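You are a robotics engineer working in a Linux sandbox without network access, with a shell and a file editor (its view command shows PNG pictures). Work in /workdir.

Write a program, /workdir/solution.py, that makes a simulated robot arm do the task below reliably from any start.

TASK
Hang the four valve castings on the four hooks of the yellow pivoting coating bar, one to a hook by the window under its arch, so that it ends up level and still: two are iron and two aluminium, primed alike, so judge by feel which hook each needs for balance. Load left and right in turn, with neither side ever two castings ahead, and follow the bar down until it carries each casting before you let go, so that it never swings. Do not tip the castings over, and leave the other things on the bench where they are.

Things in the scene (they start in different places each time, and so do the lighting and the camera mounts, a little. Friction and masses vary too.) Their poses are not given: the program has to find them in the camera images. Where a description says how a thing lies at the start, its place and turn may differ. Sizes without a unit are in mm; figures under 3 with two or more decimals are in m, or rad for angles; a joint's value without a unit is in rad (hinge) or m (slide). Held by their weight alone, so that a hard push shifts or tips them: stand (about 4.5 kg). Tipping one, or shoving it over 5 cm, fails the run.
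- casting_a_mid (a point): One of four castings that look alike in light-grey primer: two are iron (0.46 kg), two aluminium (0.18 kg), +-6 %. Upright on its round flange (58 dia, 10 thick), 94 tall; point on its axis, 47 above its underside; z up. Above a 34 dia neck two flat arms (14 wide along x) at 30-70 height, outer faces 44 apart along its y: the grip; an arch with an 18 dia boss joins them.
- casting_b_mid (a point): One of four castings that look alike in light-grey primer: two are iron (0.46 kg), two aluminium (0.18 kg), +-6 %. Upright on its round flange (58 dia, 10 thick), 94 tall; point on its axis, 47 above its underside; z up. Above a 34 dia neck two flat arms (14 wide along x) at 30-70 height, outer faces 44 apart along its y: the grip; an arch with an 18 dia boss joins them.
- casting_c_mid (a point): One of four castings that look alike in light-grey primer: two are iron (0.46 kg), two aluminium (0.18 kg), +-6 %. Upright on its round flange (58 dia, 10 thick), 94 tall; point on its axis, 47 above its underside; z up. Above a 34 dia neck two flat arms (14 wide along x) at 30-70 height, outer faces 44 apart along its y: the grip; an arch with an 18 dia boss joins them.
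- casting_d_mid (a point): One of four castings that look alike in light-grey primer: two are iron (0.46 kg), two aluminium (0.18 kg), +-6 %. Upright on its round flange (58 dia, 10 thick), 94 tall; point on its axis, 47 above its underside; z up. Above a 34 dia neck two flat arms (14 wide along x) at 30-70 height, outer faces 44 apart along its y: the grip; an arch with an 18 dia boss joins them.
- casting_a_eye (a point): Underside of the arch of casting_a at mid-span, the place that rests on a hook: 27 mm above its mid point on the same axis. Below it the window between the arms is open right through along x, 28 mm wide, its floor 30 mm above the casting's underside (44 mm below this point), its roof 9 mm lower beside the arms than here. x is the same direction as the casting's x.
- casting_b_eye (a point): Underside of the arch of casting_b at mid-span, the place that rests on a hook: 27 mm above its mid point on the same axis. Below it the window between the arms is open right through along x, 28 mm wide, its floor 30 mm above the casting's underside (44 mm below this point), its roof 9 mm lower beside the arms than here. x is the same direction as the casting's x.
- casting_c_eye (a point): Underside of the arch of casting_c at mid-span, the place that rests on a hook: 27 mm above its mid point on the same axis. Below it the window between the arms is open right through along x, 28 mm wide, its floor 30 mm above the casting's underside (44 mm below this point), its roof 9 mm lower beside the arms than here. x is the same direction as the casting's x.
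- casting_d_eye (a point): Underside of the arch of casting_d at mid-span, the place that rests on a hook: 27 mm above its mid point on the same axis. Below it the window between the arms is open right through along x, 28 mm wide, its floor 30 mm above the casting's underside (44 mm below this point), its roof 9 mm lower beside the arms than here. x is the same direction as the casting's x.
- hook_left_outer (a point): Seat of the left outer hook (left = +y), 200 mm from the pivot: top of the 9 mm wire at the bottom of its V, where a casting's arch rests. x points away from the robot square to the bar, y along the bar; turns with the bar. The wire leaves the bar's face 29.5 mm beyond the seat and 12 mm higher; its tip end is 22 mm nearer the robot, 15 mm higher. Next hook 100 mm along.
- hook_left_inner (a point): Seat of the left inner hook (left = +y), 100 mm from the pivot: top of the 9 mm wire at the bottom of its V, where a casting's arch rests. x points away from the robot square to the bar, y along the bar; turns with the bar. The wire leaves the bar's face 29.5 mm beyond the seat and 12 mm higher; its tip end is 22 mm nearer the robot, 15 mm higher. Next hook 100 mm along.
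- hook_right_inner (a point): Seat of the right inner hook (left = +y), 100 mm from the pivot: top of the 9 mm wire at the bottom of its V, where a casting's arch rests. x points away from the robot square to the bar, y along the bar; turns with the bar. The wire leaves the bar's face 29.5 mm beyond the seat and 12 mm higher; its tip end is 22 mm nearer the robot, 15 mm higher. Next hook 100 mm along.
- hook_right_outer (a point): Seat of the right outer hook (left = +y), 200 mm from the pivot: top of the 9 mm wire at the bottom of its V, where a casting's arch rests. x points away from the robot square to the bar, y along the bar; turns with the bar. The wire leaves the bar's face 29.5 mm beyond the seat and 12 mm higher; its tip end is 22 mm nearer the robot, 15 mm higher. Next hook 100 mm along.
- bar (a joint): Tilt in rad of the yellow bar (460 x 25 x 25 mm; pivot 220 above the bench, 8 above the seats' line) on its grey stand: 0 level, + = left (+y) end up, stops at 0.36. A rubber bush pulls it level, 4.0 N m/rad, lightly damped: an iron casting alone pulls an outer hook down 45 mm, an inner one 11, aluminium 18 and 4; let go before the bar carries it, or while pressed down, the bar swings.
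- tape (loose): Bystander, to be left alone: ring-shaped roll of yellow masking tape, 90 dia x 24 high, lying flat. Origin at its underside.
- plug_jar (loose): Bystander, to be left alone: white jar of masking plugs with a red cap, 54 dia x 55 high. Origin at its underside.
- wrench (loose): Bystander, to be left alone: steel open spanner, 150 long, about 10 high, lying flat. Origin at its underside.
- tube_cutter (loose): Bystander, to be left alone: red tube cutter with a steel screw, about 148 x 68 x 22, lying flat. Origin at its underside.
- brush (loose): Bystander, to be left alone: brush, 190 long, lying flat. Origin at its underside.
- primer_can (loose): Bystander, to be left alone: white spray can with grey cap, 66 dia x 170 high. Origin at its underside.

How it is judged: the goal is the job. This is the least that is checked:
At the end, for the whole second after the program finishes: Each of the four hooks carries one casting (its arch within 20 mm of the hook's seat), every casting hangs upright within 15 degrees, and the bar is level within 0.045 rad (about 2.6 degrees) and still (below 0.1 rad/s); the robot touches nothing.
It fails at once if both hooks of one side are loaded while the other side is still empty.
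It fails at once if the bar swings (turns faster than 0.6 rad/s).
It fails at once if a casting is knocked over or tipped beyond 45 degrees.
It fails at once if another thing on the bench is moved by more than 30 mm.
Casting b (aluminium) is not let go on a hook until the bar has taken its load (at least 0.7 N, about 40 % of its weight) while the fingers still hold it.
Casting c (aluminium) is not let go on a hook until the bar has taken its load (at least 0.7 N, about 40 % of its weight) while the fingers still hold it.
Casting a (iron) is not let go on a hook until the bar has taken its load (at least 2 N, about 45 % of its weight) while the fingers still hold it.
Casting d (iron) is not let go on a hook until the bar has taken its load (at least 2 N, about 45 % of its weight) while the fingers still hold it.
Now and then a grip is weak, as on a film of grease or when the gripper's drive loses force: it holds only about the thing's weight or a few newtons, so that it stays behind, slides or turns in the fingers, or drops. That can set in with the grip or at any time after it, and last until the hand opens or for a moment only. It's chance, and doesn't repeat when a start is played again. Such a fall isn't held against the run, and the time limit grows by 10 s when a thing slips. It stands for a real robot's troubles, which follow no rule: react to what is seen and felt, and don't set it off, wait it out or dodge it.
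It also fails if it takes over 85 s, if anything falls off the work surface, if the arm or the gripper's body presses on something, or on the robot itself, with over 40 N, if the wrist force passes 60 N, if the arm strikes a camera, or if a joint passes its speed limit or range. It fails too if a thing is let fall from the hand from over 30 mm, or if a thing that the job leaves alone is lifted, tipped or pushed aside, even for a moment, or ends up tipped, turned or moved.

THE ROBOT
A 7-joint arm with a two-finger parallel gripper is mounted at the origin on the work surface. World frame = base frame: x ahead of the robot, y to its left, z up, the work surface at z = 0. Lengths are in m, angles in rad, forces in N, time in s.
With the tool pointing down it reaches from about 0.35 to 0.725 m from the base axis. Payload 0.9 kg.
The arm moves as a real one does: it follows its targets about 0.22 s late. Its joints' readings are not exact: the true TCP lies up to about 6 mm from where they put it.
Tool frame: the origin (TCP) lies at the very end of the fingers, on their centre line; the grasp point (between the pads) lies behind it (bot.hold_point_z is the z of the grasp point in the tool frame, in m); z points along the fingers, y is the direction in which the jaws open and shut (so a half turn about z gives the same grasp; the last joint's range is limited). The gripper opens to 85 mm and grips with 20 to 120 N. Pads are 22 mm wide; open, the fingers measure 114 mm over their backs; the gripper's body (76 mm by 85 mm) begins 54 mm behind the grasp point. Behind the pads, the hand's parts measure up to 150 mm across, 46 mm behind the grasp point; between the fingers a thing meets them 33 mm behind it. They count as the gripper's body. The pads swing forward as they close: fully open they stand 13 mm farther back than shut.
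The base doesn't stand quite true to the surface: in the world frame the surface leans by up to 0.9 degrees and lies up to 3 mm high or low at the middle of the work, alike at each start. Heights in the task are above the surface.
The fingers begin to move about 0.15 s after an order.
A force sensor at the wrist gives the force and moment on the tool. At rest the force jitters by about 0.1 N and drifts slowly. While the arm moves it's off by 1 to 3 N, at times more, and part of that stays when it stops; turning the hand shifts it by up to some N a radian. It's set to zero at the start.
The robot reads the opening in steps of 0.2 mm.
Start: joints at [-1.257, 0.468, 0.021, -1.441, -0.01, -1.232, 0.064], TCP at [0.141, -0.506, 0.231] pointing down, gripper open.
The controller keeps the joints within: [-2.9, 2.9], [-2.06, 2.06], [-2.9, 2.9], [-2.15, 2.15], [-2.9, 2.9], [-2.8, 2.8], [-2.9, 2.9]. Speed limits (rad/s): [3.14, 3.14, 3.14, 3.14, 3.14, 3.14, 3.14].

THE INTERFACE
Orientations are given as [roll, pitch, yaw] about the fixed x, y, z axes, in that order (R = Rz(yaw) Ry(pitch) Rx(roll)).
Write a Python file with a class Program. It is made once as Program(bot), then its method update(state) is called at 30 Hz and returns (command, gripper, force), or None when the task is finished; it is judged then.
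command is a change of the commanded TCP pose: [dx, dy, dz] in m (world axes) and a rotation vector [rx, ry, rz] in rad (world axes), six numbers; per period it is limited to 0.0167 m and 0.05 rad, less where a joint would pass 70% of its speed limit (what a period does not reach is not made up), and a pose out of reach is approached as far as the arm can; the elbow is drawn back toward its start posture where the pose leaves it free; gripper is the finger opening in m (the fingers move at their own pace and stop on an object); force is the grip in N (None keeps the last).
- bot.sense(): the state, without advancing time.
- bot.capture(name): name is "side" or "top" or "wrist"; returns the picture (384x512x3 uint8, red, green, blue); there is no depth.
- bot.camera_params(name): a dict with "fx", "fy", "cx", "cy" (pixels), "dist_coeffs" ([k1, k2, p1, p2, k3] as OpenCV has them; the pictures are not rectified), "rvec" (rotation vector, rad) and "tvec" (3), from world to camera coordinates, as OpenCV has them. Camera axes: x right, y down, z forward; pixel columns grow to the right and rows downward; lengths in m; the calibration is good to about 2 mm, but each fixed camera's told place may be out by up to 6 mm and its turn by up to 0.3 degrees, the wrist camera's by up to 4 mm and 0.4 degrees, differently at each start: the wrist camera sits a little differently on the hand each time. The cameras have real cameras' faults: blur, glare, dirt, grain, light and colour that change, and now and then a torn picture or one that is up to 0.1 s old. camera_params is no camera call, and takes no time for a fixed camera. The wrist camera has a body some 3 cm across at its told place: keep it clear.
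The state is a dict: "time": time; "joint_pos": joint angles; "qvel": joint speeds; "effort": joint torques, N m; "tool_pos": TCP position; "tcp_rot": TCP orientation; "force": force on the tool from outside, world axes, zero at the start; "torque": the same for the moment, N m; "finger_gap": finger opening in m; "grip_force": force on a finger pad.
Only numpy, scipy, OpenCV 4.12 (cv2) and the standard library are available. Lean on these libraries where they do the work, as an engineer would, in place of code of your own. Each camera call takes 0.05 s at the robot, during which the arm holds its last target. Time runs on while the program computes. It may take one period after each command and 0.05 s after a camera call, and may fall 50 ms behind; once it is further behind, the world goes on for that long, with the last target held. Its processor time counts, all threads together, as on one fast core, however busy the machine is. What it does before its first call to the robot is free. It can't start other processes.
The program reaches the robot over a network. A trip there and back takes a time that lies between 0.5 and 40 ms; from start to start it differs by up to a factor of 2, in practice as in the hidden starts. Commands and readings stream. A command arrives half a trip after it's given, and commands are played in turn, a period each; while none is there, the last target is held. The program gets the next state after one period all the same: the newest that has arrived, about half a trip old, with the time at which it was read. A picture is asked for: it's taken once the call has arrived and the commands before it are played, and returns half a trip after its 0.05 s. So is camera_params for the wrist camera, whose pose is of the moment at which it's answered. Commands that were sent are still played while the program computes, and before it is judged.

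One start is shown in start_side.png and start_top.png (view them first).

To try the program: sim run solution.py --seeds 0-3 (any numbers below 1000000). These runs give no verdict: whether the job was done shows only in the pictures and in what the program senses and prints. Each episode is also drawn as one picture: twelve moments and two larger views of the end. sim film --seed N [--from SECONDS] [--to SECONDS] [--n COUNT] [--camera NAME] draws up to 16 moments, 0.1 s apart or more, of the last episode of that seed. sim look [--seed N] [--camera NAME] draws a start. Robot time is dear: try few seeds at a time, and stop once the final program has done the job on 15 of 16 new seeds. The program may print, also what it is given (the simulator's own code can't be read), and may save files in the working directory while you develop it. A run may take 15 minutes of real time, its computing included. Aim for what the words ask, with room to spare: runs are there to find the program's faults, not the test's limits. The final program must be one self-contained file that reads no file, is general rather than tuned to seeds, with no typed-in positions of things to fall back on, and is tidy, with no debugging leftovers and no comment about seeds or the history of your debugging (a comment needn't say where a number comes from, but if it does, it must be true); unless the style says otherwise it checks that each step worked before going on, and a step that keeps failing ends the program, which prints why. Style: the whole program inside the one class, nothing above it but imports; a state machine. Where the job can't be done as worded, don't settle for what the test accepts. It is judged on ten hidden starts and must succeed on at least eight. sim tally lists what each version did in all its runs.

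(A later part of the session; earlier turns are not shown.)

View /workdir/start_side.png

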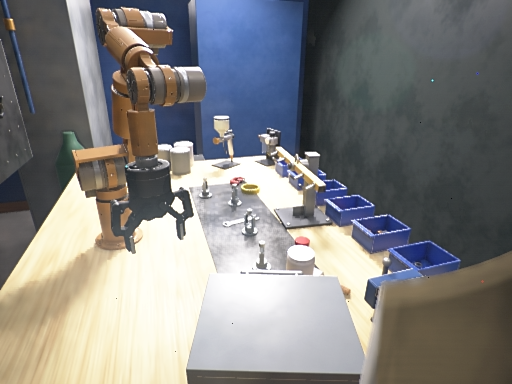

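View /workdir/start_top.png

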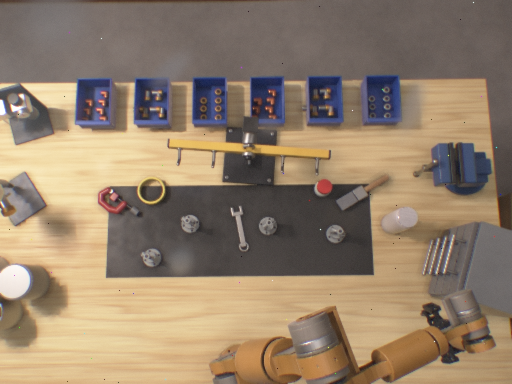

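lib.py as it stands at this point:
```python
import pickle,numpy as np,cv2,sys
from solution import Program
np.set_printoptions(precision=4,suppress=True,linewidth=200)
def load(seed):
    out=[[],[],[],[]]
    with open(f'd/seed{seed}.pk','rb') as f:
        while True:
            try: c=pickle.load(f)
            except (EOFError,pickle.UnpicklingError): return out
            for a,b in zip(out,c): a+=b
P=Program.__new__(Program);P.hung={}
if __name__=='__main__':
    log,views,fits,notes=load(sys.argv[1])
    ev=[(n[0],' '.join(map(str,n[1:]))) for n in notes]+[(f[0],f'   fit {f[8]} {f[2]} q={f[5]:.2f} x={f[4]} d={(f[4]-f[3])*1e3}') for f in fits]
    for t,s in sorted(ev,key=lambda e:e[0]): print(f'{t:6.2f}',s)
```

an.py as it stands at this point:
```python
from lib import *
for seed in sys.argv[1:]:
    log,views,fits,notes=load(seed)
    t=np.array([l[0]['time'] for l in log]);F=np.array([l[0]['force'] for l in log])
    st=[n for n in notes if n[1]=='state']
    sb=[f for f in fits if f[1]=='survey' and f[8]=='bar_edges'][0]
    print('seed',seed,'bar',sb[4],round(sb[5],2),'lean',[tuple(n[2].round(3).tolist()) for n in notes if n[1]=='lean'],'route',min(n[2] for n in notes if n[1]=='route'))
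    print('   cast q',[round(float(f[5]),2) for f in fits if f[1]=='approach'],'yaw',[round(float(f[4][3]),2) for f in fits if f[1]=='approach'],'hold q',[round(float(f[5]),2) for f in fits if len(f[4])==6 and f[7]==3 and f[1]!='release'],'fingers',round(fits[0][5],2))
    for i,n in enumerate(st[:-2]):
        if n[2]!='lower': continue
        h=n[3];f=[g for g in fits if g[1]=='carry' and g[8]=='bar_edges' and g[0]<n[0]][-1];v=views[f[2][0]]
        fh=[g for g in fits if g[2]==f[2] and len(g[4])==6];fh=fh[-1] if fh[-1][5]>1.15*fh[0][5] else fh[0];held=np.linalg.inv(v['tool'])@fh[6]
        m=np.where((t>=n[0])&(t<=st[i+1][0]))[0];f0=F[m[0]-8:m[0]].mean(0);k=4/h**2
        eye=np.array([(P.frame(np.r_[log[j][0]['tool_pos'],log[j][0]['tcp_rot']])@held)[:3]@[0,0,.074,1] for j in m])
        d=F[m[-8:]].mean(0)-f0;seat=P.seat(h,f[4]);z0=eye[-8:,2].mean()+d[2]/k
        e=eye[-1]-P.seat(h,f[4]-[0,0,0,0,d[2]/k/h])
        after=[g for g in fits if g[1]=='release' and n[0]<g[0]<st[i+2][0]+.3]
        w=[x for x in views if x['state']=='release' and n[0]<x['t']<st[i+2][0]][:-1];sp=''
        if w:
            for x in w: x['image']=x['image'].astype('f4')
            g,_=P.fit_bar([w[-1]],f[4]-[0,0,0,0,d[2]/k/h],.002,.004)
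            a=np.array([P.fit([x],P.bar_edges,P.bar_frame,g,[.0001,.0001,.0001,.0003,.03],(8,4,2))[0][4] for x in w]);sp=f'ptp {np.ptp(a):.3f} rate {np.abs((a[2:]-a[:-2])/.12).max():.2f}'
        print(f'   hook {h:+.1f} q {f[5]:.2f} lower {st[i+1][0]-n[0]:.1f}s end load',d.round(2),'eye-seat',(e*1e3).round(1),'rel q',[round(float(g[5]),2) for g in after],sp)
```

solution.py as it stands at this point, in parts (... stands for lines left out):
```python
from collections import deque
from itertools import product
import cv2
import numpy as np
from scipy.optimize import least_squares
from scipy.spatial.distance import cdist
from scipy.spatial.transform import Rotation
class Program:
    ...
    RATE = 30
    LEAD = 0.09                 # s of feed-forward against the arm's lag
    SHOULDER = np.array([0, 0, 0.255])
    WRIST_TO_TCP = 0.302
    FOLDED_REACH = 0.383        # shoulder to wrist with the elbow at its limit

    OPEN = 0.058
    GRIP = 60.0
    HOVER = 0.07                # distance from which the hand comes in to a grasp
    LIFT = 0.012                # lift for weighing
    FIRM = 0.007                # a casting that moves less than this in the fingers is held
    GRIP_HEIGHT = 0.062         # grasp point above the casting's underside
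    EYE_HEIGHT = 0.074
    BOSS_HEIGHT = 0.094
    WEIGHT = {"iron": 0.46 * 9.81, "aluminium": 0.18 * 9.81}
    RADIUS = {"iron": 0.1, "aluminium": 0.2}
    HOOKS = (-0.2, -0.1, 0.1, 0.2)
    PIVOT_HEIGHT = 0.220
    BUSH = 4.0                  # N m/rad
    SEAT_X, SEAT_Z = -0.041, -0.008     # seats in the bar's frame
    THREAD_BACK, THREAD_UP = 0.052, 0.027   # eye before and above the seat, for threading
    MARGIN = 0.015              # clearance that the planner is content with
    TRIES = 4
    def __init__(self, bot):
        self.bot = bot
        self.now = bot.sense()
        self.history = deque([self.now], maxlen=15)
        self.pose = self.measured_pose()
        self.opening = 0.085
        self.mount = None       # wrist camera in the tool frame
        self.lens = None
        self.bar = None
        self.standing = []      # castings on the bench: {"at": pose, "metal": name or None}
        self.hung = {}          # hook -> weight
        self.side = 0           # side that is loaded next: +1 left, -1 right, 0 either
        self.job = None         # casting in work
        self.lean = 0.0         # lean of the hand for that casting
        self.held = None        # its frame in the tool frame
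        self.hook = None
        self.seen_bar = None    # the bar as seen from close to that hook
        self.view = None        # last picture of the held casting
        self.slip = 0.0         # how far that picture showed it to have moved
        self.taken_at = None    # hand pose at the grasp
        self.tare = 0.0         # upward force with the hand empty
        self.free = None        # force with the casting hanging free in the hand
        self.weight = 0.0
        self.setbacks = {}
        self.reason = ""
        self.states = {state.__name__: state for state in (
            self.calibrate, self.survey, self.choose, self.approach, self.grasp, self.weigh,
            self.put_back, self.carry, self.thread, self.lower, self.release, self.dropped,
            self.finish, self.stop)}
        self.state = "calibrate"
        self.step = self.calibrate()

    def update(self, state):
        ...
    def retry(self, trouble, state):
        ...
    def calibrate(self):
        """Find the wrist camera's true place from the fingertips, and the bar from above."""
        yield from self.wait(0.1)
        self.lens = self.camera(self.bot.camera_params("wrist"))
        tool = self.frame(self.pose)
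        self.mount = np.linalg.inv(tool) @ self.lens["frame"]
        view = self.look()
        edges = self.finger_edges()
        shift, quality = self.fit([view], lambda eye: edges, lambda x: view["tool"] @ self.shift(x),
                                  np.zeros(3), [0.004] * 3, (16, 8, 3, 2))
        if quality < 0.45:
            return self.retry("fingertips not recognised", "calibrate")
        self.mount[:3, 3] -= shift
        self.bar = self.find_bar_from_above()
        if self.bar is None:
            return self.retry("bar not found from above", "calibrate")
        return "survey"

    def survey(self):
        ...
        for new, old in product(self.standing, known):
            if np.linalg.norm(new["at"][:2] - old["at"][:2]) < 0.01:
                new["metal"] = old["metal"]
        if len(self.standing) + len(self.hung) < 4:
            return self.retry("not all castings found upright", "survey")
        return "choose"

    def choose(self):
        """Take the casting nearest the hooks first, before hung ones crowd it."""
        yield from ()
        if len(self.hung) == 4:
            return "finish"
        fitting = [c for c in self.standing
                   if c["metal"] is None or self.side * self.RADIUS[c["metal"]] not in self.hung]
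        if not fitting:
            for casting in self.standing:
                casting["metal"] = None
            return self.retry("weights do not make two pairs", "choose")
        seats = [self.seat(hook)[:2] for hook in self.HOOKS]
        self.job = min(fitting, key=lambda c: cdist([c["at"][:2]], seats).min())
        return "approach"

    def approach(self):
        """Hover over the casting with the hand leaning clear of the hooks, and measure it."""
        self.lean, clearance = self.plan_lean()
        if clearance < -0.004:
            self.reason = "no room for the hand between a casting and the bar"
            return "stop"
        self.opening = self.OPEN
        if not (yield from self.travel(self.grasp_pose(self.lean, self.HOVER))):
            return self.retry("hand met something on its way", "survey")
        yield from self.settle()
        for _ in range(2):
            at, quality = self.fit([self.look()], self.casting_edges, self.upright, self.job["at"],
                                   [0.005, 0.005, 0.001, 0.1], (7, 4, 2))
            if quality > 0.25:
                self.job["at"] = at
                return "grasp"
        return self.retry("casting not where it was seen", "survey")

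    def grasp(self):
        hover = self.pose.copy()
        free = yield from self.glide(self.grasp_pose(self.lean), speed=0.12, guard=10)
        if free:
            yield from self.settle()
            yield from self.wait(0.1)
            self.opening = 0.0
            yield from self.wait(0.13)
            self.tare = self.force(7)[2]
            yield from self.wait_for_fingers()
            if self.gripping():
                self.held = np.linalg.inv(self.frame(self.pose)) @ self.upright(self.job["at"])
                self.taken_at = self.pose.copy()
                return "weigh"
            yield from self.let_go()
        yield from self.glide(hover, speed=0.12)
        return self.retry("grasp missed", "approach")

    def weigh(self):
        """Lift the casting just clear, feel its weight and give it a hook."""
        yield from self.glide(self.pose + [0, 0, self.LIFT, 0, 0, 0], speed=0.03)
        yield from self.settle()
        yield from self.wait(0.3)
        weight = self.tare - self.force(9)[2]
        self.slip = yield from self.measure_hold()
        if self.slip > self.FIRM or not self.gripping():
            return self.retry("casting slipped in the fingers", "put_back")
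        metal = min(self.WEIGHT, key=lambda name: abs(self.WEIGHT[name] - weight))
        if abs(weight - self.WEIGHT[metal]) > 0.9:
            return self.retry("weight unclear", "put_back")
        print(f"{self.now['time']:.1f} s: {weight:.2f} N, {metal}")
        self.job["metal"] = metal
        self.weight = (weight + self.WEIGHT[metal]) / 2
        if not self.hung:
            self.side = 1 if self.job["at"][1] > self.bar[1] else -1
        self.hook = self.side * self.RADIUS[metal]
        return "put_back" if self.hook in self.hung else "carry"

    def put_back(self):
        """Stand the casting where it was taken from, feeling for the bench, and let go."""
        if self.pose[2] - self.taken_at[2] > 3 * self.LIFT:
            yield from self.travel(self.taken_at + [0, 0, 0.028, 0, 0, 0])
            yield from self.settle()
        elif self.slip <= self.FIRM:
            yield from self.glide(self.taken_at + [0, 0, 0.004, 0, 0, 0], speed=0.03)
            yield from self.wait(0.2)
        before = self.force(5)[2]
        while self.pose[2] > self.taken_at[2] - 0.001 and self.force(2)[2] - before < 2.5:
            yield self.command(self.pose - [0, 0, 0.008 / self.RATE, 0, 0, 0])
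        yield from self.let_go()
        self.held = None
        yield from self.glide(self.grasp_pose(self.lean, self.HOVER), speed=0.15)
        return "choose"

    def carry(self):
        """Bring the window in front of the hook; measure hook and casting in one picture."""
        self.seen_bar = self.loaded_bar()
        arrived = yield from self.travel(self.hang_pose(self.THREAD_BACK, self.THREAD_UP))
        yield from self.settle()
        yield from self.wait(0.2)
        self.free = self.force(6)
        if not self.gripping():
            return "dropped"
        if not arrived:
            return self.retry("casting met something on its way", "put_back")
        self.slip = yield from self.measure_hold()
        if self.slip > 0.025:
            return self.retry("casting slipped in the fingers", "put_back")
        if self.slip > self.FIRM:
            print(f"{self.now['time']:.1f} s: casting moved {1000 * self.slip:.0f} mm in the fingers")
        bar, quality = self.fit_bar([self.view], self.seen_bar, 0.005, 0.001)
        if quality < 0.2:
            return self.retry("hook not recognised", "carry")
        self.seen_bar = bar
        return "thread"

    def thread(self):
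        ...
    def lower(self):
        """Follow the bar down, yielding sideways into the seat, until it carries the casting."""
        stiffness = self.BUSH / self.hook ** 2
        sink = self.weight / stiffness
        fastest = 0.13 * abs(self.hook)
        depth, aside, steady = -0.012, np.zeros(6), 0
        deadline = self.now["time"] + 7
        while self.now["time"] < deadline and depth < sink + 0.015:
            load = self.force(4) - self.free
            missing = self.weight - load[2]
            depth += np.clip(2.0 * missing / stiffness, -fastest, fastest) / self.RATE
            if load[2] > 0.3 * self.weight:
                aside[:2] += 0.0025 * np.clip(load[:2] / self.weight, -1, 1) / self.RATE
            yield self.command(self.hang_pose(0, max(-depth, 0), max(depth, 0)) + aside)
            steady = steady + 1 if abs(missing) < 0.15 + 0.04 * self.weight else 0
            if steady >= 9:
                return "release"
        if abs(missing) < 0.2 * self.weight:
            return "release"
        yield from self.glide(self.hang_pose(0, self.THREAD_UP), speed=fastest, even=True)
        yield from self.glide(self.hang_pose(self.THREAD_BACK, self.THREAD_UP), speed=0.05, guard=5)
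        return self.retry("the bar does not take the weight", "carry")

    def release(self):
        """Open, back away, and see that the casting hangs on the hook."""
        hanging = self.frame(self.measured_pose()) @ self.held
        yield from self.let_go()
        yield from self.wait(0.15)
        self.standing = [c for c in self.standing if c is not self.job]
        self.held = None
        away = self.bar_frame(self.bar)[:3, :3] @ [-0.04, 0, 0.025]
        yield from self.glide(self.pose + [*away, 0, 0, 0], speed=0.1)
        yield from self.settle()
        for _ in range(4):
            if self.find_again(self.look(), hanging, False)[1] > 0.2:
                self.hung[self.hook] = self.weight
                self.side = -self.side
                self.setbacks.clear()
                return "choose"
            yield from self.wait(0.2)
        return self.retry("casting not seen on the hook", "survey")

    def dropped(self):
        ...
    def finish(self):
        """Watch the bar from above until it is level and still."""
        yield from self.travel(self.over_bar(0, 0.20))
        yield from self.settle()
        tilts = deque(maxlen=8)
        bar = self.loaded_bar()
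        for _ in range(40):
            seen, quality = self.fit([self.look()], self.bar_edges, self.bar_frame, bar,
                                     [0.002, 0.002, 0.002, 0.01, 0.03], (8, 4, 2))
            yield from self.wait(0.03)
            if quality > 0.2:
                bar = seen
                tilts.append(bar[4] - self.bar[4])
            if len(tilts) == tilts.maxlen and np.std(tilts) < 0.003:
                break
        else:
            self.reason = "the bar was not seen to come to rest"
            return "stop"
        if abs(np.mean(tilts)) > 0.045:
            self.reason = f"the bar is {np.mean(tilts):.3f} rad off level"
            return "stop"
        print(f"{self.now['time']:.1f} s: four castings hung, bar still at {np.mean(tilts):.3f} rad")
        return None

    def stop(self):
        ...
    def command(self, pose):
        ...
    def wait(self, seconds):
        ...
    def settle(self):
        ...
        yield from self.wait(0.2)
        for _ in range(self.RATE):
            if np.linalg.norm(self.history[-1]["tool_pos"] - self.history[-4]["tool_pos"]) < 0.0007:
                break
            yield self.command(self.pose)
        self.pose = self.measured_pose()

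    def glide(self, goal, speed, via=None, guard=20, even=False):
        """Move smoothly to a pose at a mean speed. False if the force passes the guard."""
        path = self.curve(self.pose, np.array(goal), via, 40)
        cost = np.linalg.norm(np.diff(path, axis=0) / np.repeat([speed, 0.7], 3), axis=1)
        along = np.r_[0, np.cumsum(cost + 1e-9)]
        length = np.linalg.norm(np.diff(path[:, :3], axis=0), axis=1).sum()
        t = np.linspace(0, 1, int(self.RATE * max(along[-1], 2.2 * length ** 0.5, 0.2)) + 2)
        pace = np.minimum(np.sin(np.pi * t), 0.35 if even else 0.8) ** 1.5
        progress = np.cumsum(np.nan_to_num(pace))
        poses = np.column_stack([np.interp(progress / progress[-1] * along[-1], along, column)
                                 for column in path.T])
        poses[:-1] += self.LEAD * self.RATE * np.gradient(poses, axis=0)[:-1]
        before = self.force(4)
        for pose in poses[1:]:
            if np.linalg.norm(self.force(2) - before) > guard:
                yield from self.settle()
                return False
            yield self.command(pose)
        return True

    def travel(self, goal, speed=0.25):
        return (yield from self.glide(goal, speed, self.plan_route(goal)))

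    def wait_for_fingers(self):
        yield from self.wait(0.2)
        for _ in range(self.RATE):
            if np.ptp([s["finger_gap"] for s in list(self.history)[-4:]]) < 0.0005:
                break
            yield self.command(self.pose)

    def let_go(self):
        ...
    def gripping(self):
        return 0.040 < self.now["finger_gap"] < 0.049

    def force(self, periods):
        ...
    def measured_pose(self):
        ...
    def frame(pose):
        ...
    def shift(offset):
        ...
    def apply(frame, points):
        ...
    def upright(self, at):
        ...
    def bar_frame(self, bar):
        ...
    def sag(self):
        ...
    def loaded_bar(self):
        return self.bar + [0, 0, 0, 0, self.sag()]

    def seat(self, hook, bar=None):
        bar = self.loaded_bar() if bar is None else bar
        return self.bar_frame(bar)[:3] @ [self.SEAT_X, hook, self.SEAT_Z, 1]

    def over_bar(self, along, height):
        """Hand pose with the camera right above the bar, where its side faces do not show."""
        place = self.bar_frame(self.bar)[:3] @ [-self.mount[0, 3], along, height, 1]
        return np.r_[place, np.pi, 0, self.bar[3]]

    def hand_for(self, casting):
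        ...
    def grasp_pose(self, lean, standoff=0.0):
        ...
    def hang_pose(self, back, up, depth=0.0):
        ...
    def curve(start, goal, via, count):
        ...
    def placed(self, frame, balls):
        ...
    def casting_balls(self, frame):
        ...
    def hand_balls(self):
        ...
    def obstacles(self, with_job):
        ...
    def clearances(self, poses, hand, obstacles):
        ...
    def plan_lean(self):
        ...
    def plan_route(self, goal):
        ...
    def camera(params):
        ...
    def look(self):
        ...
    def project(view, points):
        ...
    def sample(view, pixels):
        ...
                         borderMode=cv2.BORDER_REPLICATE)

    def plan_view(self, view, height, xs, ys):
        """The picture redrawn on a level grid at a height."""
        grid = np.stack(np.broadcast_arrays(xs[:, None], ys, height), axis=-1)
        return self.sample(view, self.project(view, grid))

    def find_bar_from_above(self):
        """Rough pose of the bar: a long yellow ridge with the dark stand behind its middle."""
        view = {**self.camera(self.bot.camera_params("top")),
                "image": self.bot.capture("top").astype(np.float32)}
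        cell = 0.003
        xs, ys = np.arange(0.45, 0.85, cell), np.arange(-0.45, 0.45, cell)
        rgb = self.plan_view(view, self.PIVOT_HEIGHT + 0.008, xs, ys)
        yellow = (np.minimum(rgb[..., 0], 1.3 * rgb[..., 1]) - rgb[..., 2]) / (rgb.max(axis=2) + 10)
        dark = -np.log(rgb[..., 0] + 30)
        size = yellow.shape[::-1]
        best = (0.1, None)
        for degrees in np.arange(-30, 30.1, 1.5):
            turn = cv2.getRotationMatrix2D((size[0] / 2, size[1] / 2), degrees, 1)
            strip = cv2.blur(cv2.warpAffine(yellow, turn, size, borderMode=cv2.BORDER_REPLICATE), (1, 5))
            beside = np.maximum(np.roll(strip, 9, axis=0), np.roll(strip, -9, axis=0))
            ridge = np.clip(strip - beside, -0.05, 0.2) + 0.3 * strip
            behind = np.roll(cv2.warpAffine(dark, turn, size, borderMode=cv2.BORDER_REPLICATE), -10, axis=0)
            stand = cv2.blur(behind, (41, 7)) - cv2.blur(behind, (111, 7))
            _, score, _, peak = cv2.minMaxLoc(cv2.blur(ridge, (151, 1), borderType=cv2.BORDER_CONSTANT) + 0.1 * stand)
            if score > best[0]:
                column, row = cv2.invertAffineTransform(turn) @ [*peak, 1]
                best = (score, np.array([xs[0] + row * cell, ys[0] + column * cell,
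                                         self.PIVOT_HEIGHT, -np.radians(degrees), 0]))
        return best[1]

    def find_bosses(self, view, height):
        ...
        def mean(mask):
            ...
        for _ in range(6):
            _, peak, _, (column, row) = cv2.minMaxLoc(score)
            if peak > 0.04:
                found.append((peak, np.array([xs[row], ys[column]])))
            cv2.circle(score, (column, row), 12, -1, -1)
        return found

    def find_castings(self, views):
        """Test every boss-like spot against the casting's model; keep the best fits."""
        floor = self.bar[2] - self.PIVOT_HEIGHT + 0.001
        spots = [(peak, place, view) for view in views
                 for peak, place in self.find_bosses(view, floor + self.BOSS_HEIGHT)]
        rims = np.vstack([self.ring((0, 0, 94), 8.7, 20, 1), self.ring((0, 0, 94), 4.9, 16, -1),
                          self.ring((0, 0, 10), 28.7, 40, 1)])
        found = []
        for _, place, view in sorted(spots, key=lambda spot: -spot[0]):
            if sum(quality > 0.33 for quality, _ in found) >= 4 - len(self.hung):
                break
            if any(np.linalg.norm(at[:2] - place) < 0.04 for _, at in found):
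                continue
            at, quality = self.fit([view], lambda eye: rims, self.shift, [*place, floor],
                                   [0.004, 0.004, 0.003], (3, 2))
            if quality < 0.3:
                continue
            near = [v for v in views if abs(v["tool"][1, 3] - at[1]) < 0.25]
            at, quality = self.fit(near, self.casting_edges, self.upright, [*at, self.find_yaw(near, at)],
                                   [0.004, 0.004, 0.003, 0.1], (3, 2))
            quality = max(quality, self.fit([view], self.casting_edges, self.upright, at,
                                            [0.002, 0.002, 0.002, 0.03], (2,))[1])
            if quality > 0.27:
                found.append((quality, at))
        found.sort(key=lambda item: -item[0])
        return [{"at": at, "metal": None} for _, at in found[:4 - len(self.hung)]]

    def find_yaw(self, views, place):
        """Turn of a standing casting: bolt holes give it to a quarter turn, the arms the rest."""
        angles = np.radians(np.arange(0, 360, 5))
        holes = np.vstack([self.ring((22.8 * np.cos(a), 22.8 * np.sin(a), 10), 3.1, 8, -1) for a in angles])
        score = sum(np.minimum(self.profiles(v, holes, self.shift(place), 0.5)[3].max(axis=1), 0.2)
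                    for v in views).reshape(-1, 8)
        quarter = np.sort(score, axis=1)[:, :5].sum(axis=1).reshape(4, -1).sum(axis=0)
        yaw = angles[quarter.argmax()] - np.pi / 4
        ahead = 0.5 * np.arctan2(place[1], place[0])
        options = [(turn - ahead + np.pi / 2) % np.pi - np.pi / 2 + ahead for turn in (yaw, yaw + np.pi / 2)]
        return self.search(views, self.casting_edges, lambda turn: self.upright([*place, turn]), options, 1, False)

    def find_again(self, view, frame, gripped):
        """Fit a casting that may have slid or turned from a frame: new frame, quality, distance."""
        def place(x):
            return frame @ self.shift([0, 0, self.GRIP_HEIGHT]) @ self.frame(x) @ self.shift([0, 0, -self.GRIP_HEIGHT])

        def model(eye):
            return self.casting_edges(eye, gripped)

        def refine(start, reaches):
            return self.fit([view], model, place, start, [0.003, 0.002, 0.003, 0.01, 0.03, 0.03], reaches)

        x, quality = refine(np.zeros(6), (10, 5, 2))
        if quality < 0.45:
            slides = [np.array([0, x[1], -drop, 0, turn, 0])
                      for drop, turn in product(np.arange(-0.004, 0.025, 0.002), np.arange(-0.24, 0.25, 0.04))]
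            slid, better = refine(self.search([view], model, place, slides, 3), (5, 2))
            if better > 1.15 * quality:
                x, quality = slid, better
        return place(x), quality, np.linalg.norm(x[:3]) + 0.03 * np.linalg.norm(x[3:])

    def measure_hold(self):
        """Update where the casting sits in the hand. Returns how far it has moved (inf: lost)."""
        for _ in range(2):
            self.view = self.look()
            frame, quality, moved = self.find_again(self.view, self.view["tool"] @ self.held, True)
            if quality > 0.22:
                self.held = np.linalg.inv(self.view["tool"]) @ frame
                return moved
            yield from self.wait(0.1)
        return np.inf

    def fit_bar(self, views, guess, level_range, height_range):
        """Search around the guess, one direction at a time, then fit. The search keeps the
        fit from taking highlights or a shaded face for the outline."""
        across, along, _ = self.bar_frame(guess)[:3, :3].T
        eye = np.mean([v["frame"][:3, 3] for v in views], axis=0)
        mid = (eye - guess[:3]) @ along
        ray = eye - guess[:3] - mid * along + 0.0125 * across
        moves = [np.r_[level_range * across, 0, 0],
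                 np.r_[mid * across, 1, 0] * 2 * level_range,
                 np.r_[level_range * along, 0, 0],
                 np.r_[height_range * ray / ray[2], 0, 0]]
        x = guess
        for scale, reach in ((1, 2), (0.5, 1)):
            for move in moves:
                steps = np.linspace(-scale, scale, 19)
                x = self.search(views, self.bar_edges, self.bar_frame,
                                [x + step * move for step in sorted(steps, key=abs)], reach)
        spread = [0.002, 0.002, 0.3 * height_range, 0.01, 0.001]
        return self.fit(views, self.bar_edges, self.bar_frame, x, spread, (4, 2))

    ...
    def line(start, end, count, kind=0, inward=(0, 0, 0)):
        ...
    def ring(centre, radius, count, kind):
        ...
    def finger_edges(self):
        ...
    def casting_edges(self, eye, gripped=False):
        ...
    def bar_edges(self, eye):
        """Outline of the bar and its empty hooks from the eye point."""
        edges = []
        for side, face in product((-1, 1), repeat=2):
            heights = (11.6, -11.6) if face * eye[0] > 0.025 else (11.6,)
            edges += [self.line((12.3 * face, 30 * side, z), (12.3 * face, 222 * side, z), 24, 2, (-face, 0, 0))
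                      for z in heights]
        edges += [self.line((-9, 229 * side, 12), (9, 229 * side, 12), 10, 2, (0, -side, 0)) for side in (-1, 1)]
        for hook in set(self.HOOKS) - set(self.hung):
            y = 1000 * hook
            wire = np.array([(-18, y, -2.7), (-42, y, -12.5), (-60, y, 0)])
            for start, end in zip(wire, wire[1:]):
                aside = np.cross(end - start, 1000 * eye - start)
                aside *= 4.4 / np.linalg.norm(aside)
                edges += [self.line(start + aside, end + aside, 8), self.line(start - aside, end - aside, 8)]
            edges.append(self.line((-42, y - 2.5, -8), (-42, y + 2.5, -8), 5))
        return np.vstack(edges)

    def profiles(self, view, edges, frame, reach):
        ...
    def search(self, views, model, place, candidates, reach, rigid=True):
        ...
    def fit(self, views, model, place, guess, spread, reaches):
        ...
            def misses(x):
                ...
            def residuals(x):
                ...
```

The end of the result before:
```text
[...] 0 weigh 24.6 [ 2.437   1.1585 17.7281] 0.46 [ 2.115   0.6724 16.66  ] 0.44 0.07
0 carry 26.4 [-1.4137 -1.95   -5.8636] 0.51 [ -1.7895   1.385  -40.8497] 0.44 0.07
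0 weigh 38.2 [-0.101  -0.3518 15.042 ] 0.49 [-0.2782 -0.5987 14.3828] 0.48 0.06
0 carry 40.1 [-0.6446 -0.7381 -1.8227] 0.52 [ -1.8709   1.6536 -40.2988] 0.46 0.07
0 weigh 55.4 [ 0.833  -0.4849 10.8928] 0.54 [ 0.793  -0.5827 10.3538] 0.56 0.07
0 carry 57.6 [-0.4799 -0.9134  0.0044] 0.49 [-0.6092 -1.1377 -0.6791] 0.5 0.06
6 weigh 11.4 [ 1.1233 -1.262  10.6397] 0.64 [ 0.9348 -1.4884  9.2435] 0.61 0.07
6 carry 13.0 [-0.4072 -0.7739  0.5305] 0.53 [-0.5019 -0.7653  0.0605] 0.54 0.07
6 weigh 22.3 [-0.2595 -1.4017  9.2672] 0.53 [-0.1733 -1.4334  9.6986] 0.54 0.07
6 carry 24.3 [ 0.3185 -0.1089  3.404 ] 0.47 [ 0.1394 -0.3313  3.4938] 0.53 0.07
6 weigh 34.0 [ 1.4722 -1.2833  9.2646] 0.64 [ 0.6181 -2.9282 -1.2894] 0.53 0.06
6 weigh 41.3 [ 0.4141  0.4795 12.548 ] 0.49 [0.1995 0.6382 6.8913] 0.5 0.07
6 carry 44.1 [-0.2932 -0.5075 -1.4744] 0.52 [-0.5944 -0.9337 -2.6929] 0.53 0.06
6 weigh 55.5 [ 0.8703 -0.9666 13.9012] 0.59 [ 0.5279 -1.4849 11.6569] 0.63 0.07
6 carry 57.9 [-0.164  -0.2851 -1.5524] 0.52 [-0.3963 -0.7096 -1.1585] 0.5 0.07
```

```bash
cd /workdir; python3 - <<'E'
s=open('solution.py').read()
def sub(a,b,new):
    global s
    i=s.index(a); j=s.index(b,i); s=s[:i]+new+s[j:]
def rep(a,b):
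    global s
    assert a in s,a
    s=s.replace(a,b)
sub('''        self.bar = self.find_bar_from_above()''','''    def choose(''','''        self.bar = self.find_bar({**self.camera(self.bot.camera_params("top")),
                                  "image": self.bot.capture("top").astype(np.float32)})
        return "survey" if self.bar is not None else self.retry("no bar in the top picture", "seek_bar")

    def seek_bar(self):
        """Look for the bar from high up with the wrist camera."""
        yield from self.glide([0.48, 0, 0.46, np.pi, -0.3, 0], speed=0.3)
        yield from self.settle()
        self.bar = self.find_bar(self.look())
        return "survey" if self.bar is not None else self.retry("bar not found", "seek_bar")

    def survey(self):
        """Look along the bench with the wrist camera: measure the bar, find the castings."""
        again = sum(self.setbacks.values()) % 3
        side = 1 if self.pose[1] > 0 else -1
        stops = [np.array([self.FOLDED_REACH + 0.015 * again, end * (0.24 + 0.03 * again), 0.27, np.pi, 0, 0])
                 for end in (side, -side)]
        stops[1:1] = [self.over_bar(half * 0.11) for half in (side, -side)]
        self.opening = 0.085
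        views = []
        for pose in stops:
            yield from self.travel(pose, speed=0.35)
            yield from self.settle()
            views.append(self.look())
        if not self.hung:
            rough = self.bar
            self.bar, quality = self.measure_bar(views[1:3], rough)
            if quality < 0.25:
                return self.retry("bar not recognised", "seek_bar")
            if np.linalg.norm(self.bar[:2] - rough[:2]) > 0.05:
                return self.retry("bar not where it was seen", "survey")
            self.level = {half: self.measure_tilt(view, self.bar)[0] for half, view in zip((side, -side), views[1:3])}
        known, self.standing = self.standing, self.find_castings(views)
        for new, old in product(self.standing, known):
            if np.linalg.norm(new["at"][:2] - old["at"][:2]) < 0.01:
                new["metal"] = old["metal"]
        if len(self.standing) + len(self.hung) < 4:
            return self.retry("not all castings found upright", "survey")
        return "choose"

''')
sub('''        if not (yield from self.travel(self.grasp_pose(self.lean, self.HOVER))):''','''    def grasp(''','''        if not (yield from self.travel(self.grasp_pose(self.lean, self.HOVER))):
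            return self.retry("hand met something on its way", "survey")
        yield from self.settle()
        for _ in range(2):
            view, expected = self.look(), self.job["at"]
            at, quality = self.fit([view], self.casting_edges, self.upright, expected,
                                   [0.005, 0.005, 0.001, 0.1], (7, 4, 2))
            if quality > 0.3:
                self.job["at"] = at
                return "grasp"
            for _, place in self.find_bosses(view, expected[2] + self.BOSS_HEIGHT):
                if np.linalg.norm(place - expected[:2]) < 0.04:
                    at, quality = self.fit_standing(view, [view], [*place, expected[2]])
                    if quality > 0.27:
                        self.job["at"] = at
                        if np.linalg.norm(at[:2] - expected[:2]) < 0.004 and abs(at[3] - expected[3]) < 0.15:
                            return "grasp"
                        return self.retry("casting not quite where it was seen", "approach")
        return self.retry("casting not where it was seen", "survey")

''')
rep("            if self.gripping():\n                self.held","            if 0.040 < self.now[\"finger_gap\"] < 0.049:\n                self.held")
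sub('''        yield from self.glide(self.pose + [0, 0, self.LIFT''','''        metal = min(''','''        yield from self.glide(self.pose + [0, 0, self.LIFT, 0, 0, 0], speed=0.03, watch_grip=True)
        yield from self.settle()
        yield from self.wait(0.3)
        weight = self.tare - self.force(9)[2]
        slip = yield from self.measure_hold()
        if slip > self.FIRM or not self.gripping():
            return self.retry("weak grip", "put_back")
''')
sub('''        if self.pose[2] - self.taken_at[2] > 3''','''        before = self.force(5)[2]''','''        if self.pose[2] - self.taken_at[2] > 2 * self.LIFT:
            yield from self.travel(self.taken_at + [0, 0, 0.028, 0, 0, 0], speed=0.3)
            yield from self.settle()
            yield from self.measure_hold()
        if self.now["finger_gap"] < 0.01:
            return "dropped"
        down = self.hand_for(self.upright(self.job["at"]))
        if down[2] + 0.006 < self.pose[2] and np.isfinite(self.slip):
            yield from self.glide(down + [0, 0, 0.006, 0, 0, 0], speed=0.03)
            yield from self.wait(0.2)
''')
rep("while self.pose[2] > self.taken_at[2] - 0.001 and","while self.pose[2] > down[2] - 0.008 and")
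rep("self.force(2)[2] - before < 2.5:\n","self.force(2)[2] - before < 2.5:\n            if not self.gripping() and self.pose[2] < down[2] - 0.002:\n                break\n")
sub('''        arrived = yield from self.travel(self.hang_pose''','''        bar, quality = self.fit_bar([self.view]''','''        arrived = yield from self.travel(self.hang_pose(self.THREAD_BACK, self.THREAD_UP), watch_grip=True)
        if arrived:
            yield from self.settle()
            yield from self.wait(0.2)
        if self.now["finger_gap"] < 0.01:
            return "dropped"
        if not self.gripping():
            return self.retry("weak grip", "put_back")
        if not arrived:
            slip = yield from self.measure_hold()
            return self.retry("carry interrupted", "carry" if slip < 0.015 else "put_back")
        self.free = self.force(6)
        if (yield from self.measure_hold()) > 0.015:
            return self.retry("casting slid in the fingers", "put_back")
''')
sub('''        depth, aside, steady = ''','''        if abs(missing) < 0.2''','''        tolerance = 0.045 / abs(self.hook)
        depths = deque([-0.012] * 9, maxlen=9)      # commands that the force does not show yet
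        aside, steady = np.zeros(6), 0
        deadline = self.now["time"] + 6
        while self.now["time"] < deadline and depths[-1] < sink + 0.015:
            load = self.force(4) - self.free
            missing = self.weight - load[2]
            depth = depths[-1]
            foreseen = missing - stiffness * (depth - depths[0]) * (load[2] > 0.3 * self.weight)
            if abs(foreseen) > 0.4 * tolerance:
                depth += np.clip(3.0 * foreseen / stiffness, -fastest, fastest) / self.RATE
            if load[2] > 0.3 * self.weight and missing > tolerance:
                aside[:2] += 0.0025 * np.clip(load[:2] / self.weight, -1, 1) / self.RATE
            depths.append(depth)
            yield self.command(self.hang_pose(0, max(-depth, 0), max(depth, 0)) + aside)
            steady = steady + 1 if abs(missing) < tolerance else 0
            if steady >= 9:
                return "release"
''')
rep("if abs(missing) < 0.2 * self.weight:","if abs(missing) < 2 * tolerance:")
rep('''        hanging = self.frame(self.measured_pose()) @ self.held
''','''        left_at = self.frame(self.measured_pose()) @ self.held
        carrying = self.seen_bar - [0, 0, 0, 0, self.hook * self.weight / self.BUSH]
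        seated = self.upright([*self.seat(self.hook, carrying) + [0, 0, 0.003 - self.EYE_HEIGHT], self.bar[3]])
''')
rep('''        for _ in range(4):
            if self.find_again(self.look(), hanging, False)''','''        for frame in (left_at, seated) * 2:
            if self.find_again(self.look(), frame, False)''')
sub('''        yield from self.travel(self.over_bar(0, 0.20))''','''            if len(tilts) ==''','''        half = 1 if self.hook > 0 else -1
        yield from self.travel(self.over_bar(half * 0.11))
        yield from self.settle()
        tilts = deque(maxlen=8)
        for _ in range(40):
            tilt, quality = self.measure_tilt(self.look(), self.loaded_bar())
            yield from self.wait(0.03)
            if quality > 0.2:
                tilts.append(tilt - self.level[half])
''')
rep('''    def glide(self, goal, speed, via=None, guard=20, even=False):
        """Move smoothly to a pose at a mean speed. False if the force passes the guard."""''','''    def glide(self, goal, speed, via=None, guard=20, even=False, watch_grip=False):
        """Move smoothly to a pose at a mean speed. False if it was broken off because the
        force changed by more than the guard or the grip gave way."""''')
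rep("- before) > guard:","- before) > guard or watch_grip and not self.gripping():")
sub('''    def travel(''','''    def wait_for_fingers''','''    def travel(self, goal, speed=0.25, watch_grip=False):
        via = self.plan_route(goal) if np.linalg.norm(goal[:3] - self.pose[:3]) > 0.02 else None
        return (yield from self.glide(goal, speed, via, watch_grip=watch_grip))

''')
rep('''        return 0.040 < self.now["finger_gap"] < 0.049
''','''        return 0.040 < self.now["finger_gap"] < 0.049 and self.now["grip_force"] > 0.55 * self.GRIP
''')
rep("def over_bar(self, along, height):","def over_bar(self, along):");rep("along, height, 1]","along, 0.09, 1]")
sub('''    def find_bar_from_above''','''        cell = 0.003''','''    def find_bar(self, view):
        """Rough pose of the bar: a long yellow ridge with the dark stand behind its middle."""
''')
sub('''    def find_castings(''','''    def find_yaw(''','''    def find_castings(self, views):
        """Test boss-like spots, those seen from above first, against the casting's model."""
        floor = self.bar[2] - self.PIVOT_HEIGHT + 0.003
        spots = [(peak - 1.5 * abs(place[1] - view["frame"][1, 3]), place, view) for view in views
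                 for peak, place in self.find_bosses(view, floor + self.BOSS_HEIGHT)]
        wanted = 4 - len(self.hung)
        found = []
        for _, place, view in sorted(spots, key=lambda spot: -spot[0]):
            if sum(quality > 0.33 for _, quality in found) >= wanted:
                break
            if all(np.linalg.norm(at[:2] - place) > 0.04 for at, _ in found):
                near = [v for v in views if abs(v["frame"][1, 3] - place[1]) < 0.26]
                at, quality = self.fit_standing(view, near, [*place, floor])
                if quality > 0.27:
                    found.append((at, quality))
        found.sort(key=lambda item: -item[1])
        return [{"at": at, "metal": None} for at, _ in found[:wanted]]

    def fit_standing(self, view, views, place):
        """Pose and fit quality of a standing casting whose boss shows in one of the views."""
        rims = np.vstack([self.ring((0, 0, 94), 8.7, 20, 1), self.ring((0, 0, 94), 4.9, 16, -1),
                          self.ring((0, 0, 10), 28.7, 40, 1)])
        place, quality = self.fit([view], lambda eye: rims, self.shift, place, [0.004, 0.004, 0.003], (3, 2))
        if quality < 0.3:
            return None, 0.0
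        at, quality = self.fit(views, self.casting_edges, self.upright, [*place, self.find_yaw(views, place)],
                               [0.004, 0.004, 0.003, 0.1], (4, 2))
        alone = self.fit([view], self.casting_edges, self.upright, at, [0.002, 0.002, 0.002, 0.03], (2,))[1]
        return at, max(quality, alone)

''')
sub('''        if quality < 0.45:
            slides''','''        return place(x), quality''','''        slides = [np.array([0, x[1], -drop, 0, turn, 0])
                  for drop, turn in product(np.arange(-0.004, 0.025, 0.002), np.arange(-0.24, 0.25, 0.04))]
        slid, better = refine(self.search([view], model, place, slides, 3), (5, 2))
        if better > 1.12 * quality:
            x, quality = slid, better
''')
sub('''        for _ in range(2):
            self.view = self.look()''','''    def fit_bar(''','''        self.slip = np.inf
        for _ in range(2):
            self.view = self.look()
            frame, quality, moved = self.find_again(self.view, self.view["tool"] @ self.held, True)
            if quality > 0.22:
                self.held, self.slip = np.linalg.inv(self.view["tool"]) @ frame, moved
                break
            yield from self.wait(0.1)
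        return self.slip

    def measure_bar(self, views, rough):
        """Fit the empty bar. Hooks and ends settle its place lengthwise, however rough that was."""
        bar, _ = self.fit_bar(views, rough, 0.018, 0.004)
        along = np.r_[self.bar_frame(bar)[:3, 1], 0, 0]
        bar = self.search(views, self.hook_edges, self.bar_frame,
                          [bar + step * along for step in np.arange(-0.15, 0.15, 0.002)], 2)
        return self.fit_bar(views, bar, 0.006, 0.012)

    def measure_tilt(self, view, bar):
        bar, quality = self.fit([view], self.bar_edges, self.bar_frame, bar, [1e-5] * 4 + [0.03], (8, 4, 2))
        return bar[4], quality

''')
sub('''        edges += [self.line((-9, 229''','''        for hook in set(''','''        return np.vstack(edges + [self.hook_edges(eye)])

    def hook_edges(self, eye):
        """The bar's ends and its empty hooks: all that tells a place along it."""
        edges = [self.line((-9, 229 * side, 12), (9, 229 * side, 12), 10, 2, (0, -side, 0)) for side in (-1, 1)]
''')
rep("LIFT = 0.012 ","LIFT = 0.016 ")
rep("self.calibrate, self.survey,","self.calibrate, self.seek_bar, self.survey,")
rep("        self.bar = None\n","        self.bar = None\n        self.level = {}         # tilt that the empty bar shows, seen over either half\n")
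open('solution.py','w').write(s)
s=open('an.py').read()
s=s.replace("1.15","1.12").replace("f[8]=='bar_edges'][0]","f[8]=='bar_edges'][1]")
open('an.py','w').write(s)
E
cat > t.py <<'E'
from lib import *
import time
for seed in (11,0,1,4,5,6,7,120,125,116):
    log,views,fits,notes=load(seed)
    f=[f for f in fits if f[8]=='bar_edges'][0];vs=[views[i] for i in f[2]]
    for v in vs: v['image']=v['image'].astype('f4')
    g=f[4].copy();g[2]=.22;g[4]=0;out=[]
    for d in ([0,0,0,0,0],[.01,.1,0,.02,0],[-.012,-.06,0,-.025,0]):
        t0=time.time();x,q=P.measure_bar(vs,g+d);out.append(((x-f[4])[:4]*1e3).round(1).tolist()+[round(float(q),2)])
    print(seed,out,round(time.time()-t0,2),[round(float(P.measure_tilt(v,x)[0]),3) for v in vs])
    e=np.array([l[1][:3]-l[0]['tool_pos'] for l in log]);j=np.where(np.abs(np.diff(np.array([l[1][:3] for l in log]),axis=0)).sum(1)>0)[0]
    rest=[k for k in j if k>8 and not any(k-m in j for m in range(1,5))];print('    rest err mm max',np.abs(e[rest]).max(0)*1e3,'rms',e[rest].std(0)*1e3)
E
python3 t.py
```

```text
11 [[4.1, 99.9, 1.3, 0.2, 0.52], [4.1, 99.9, 1.4, 0.2, 0.5], [-8.4, -199.6, 4.1, 2.2, 0.43]] 0.63 [-0.007, 0.001]
    rest err mm max [5.5302 2.6795 2.5748] rms [1.5473 1.0865 0.9666]
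0 [[0.0, -0.1, -0.1, -0.2, 0.48], [0.0, -0.1, -0.2, -0.3, 0.49], [0.0, -0.1, -0.2, -0.3, 0.47]] 0.47 [-0.001, -0.003]
    rest err mm max [1.6361 1.8327 2.349 ] rms [0.675  0.7639 0.8956]
1 [[0.1, -0.5, -0.2, 0.2, 0.5], [1.3, -0.3, 0.0, 19.0, 0.27], [0.1, -0.6, -0.2, 0.0, 0.5]] 0.38 [-0.0, 0.0]
    rest err mm max [2.1452 2.5051 2.6548] rms [0.6991 0.6678 1.1301]
4 [[-0.2, -1.3, 0.1, -1.0, 0.43], [-0.2, -1.2, 0.3, -0.7, 0.43], [-0.1, -0.0, -2.4, -0.5, 0.46]] 0.62 [-0.025, -0.002]
    rest err mm max [2.0519 1.4911 1.8544] rms [0.7134 0.6029 0.8985]
5 [[0.0, 0.1, 0.0, 0.2, 0.51], [0.0, 0.1, 0.1, 0.3, 0.54], [0.0, -0.0, 0.0, 0.2, 0.55]] 0.63 [0.001, 0.001]
    rest err mm max [1.9039 1.8763 3.7869] rms [0.7193 0.6374 1.1668]
6 [[-0.0, -0.0, 0.0, -0.0, 0.51], [0.0, -0.0, 0.0, 0.0, 0.52], [-0.0, -0.0, 0.0, 0.0, 0.51]] 0.62 [-0.0, 0.0]
    rest err mm max [1.3921 1.7503 2.7184] rms [0.5221 0.675  1.0006]
7 [[-0.0, 0.1, -0.1, -0.2, 0.57], [20.7, 166.8, 9.8, 1.9, 0.15], [-12.4, -132.4, 13.7, -17.6, 0.12]] 0.73 [-0.002, 0.012]
    rest err mm max [ 1.9171  1.6168 10.5217] rms [0.7228 0.7175 1.7028]
120 [[-0.3, -0.1, -0.4, -1.5, 0.31], [-0.3, -0.1, -0.2, -1.4, 0.32], [-7.6, -50.6, 11.5, 0.6, 0.19]] 0.69 [-0.002, 0.001]
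    rest err mm max [2.4836 1.9427 2.6756] rms [0.8649 0.7845 1.0185]
125 [[-0.0, 0.0, -0.0, -0.0, 0.6], [-0.0, -0.0, -0.1, 0.1, 0.6], [-0.0, 0.0, -0.0, -0.0, 0.61]] 0.7 [-0.0, -0.0]
    rest err mm max [1.5496 1.6566 1.7375] rms [0.6337 0.6846 0.8802]
116 [[0.1, -0.0, 0.0, 0.2, 0.57], [2.0, 101.8, 1.1, 4.5, 0.15], [0.1, 0.0, 0.0, 0.6, 0.57]] 0.72 [0.001, 0.0]
    rest err mm max [1.5696 2.5799 1.7547] rms [0.6082 0.8786 0.7941]
```

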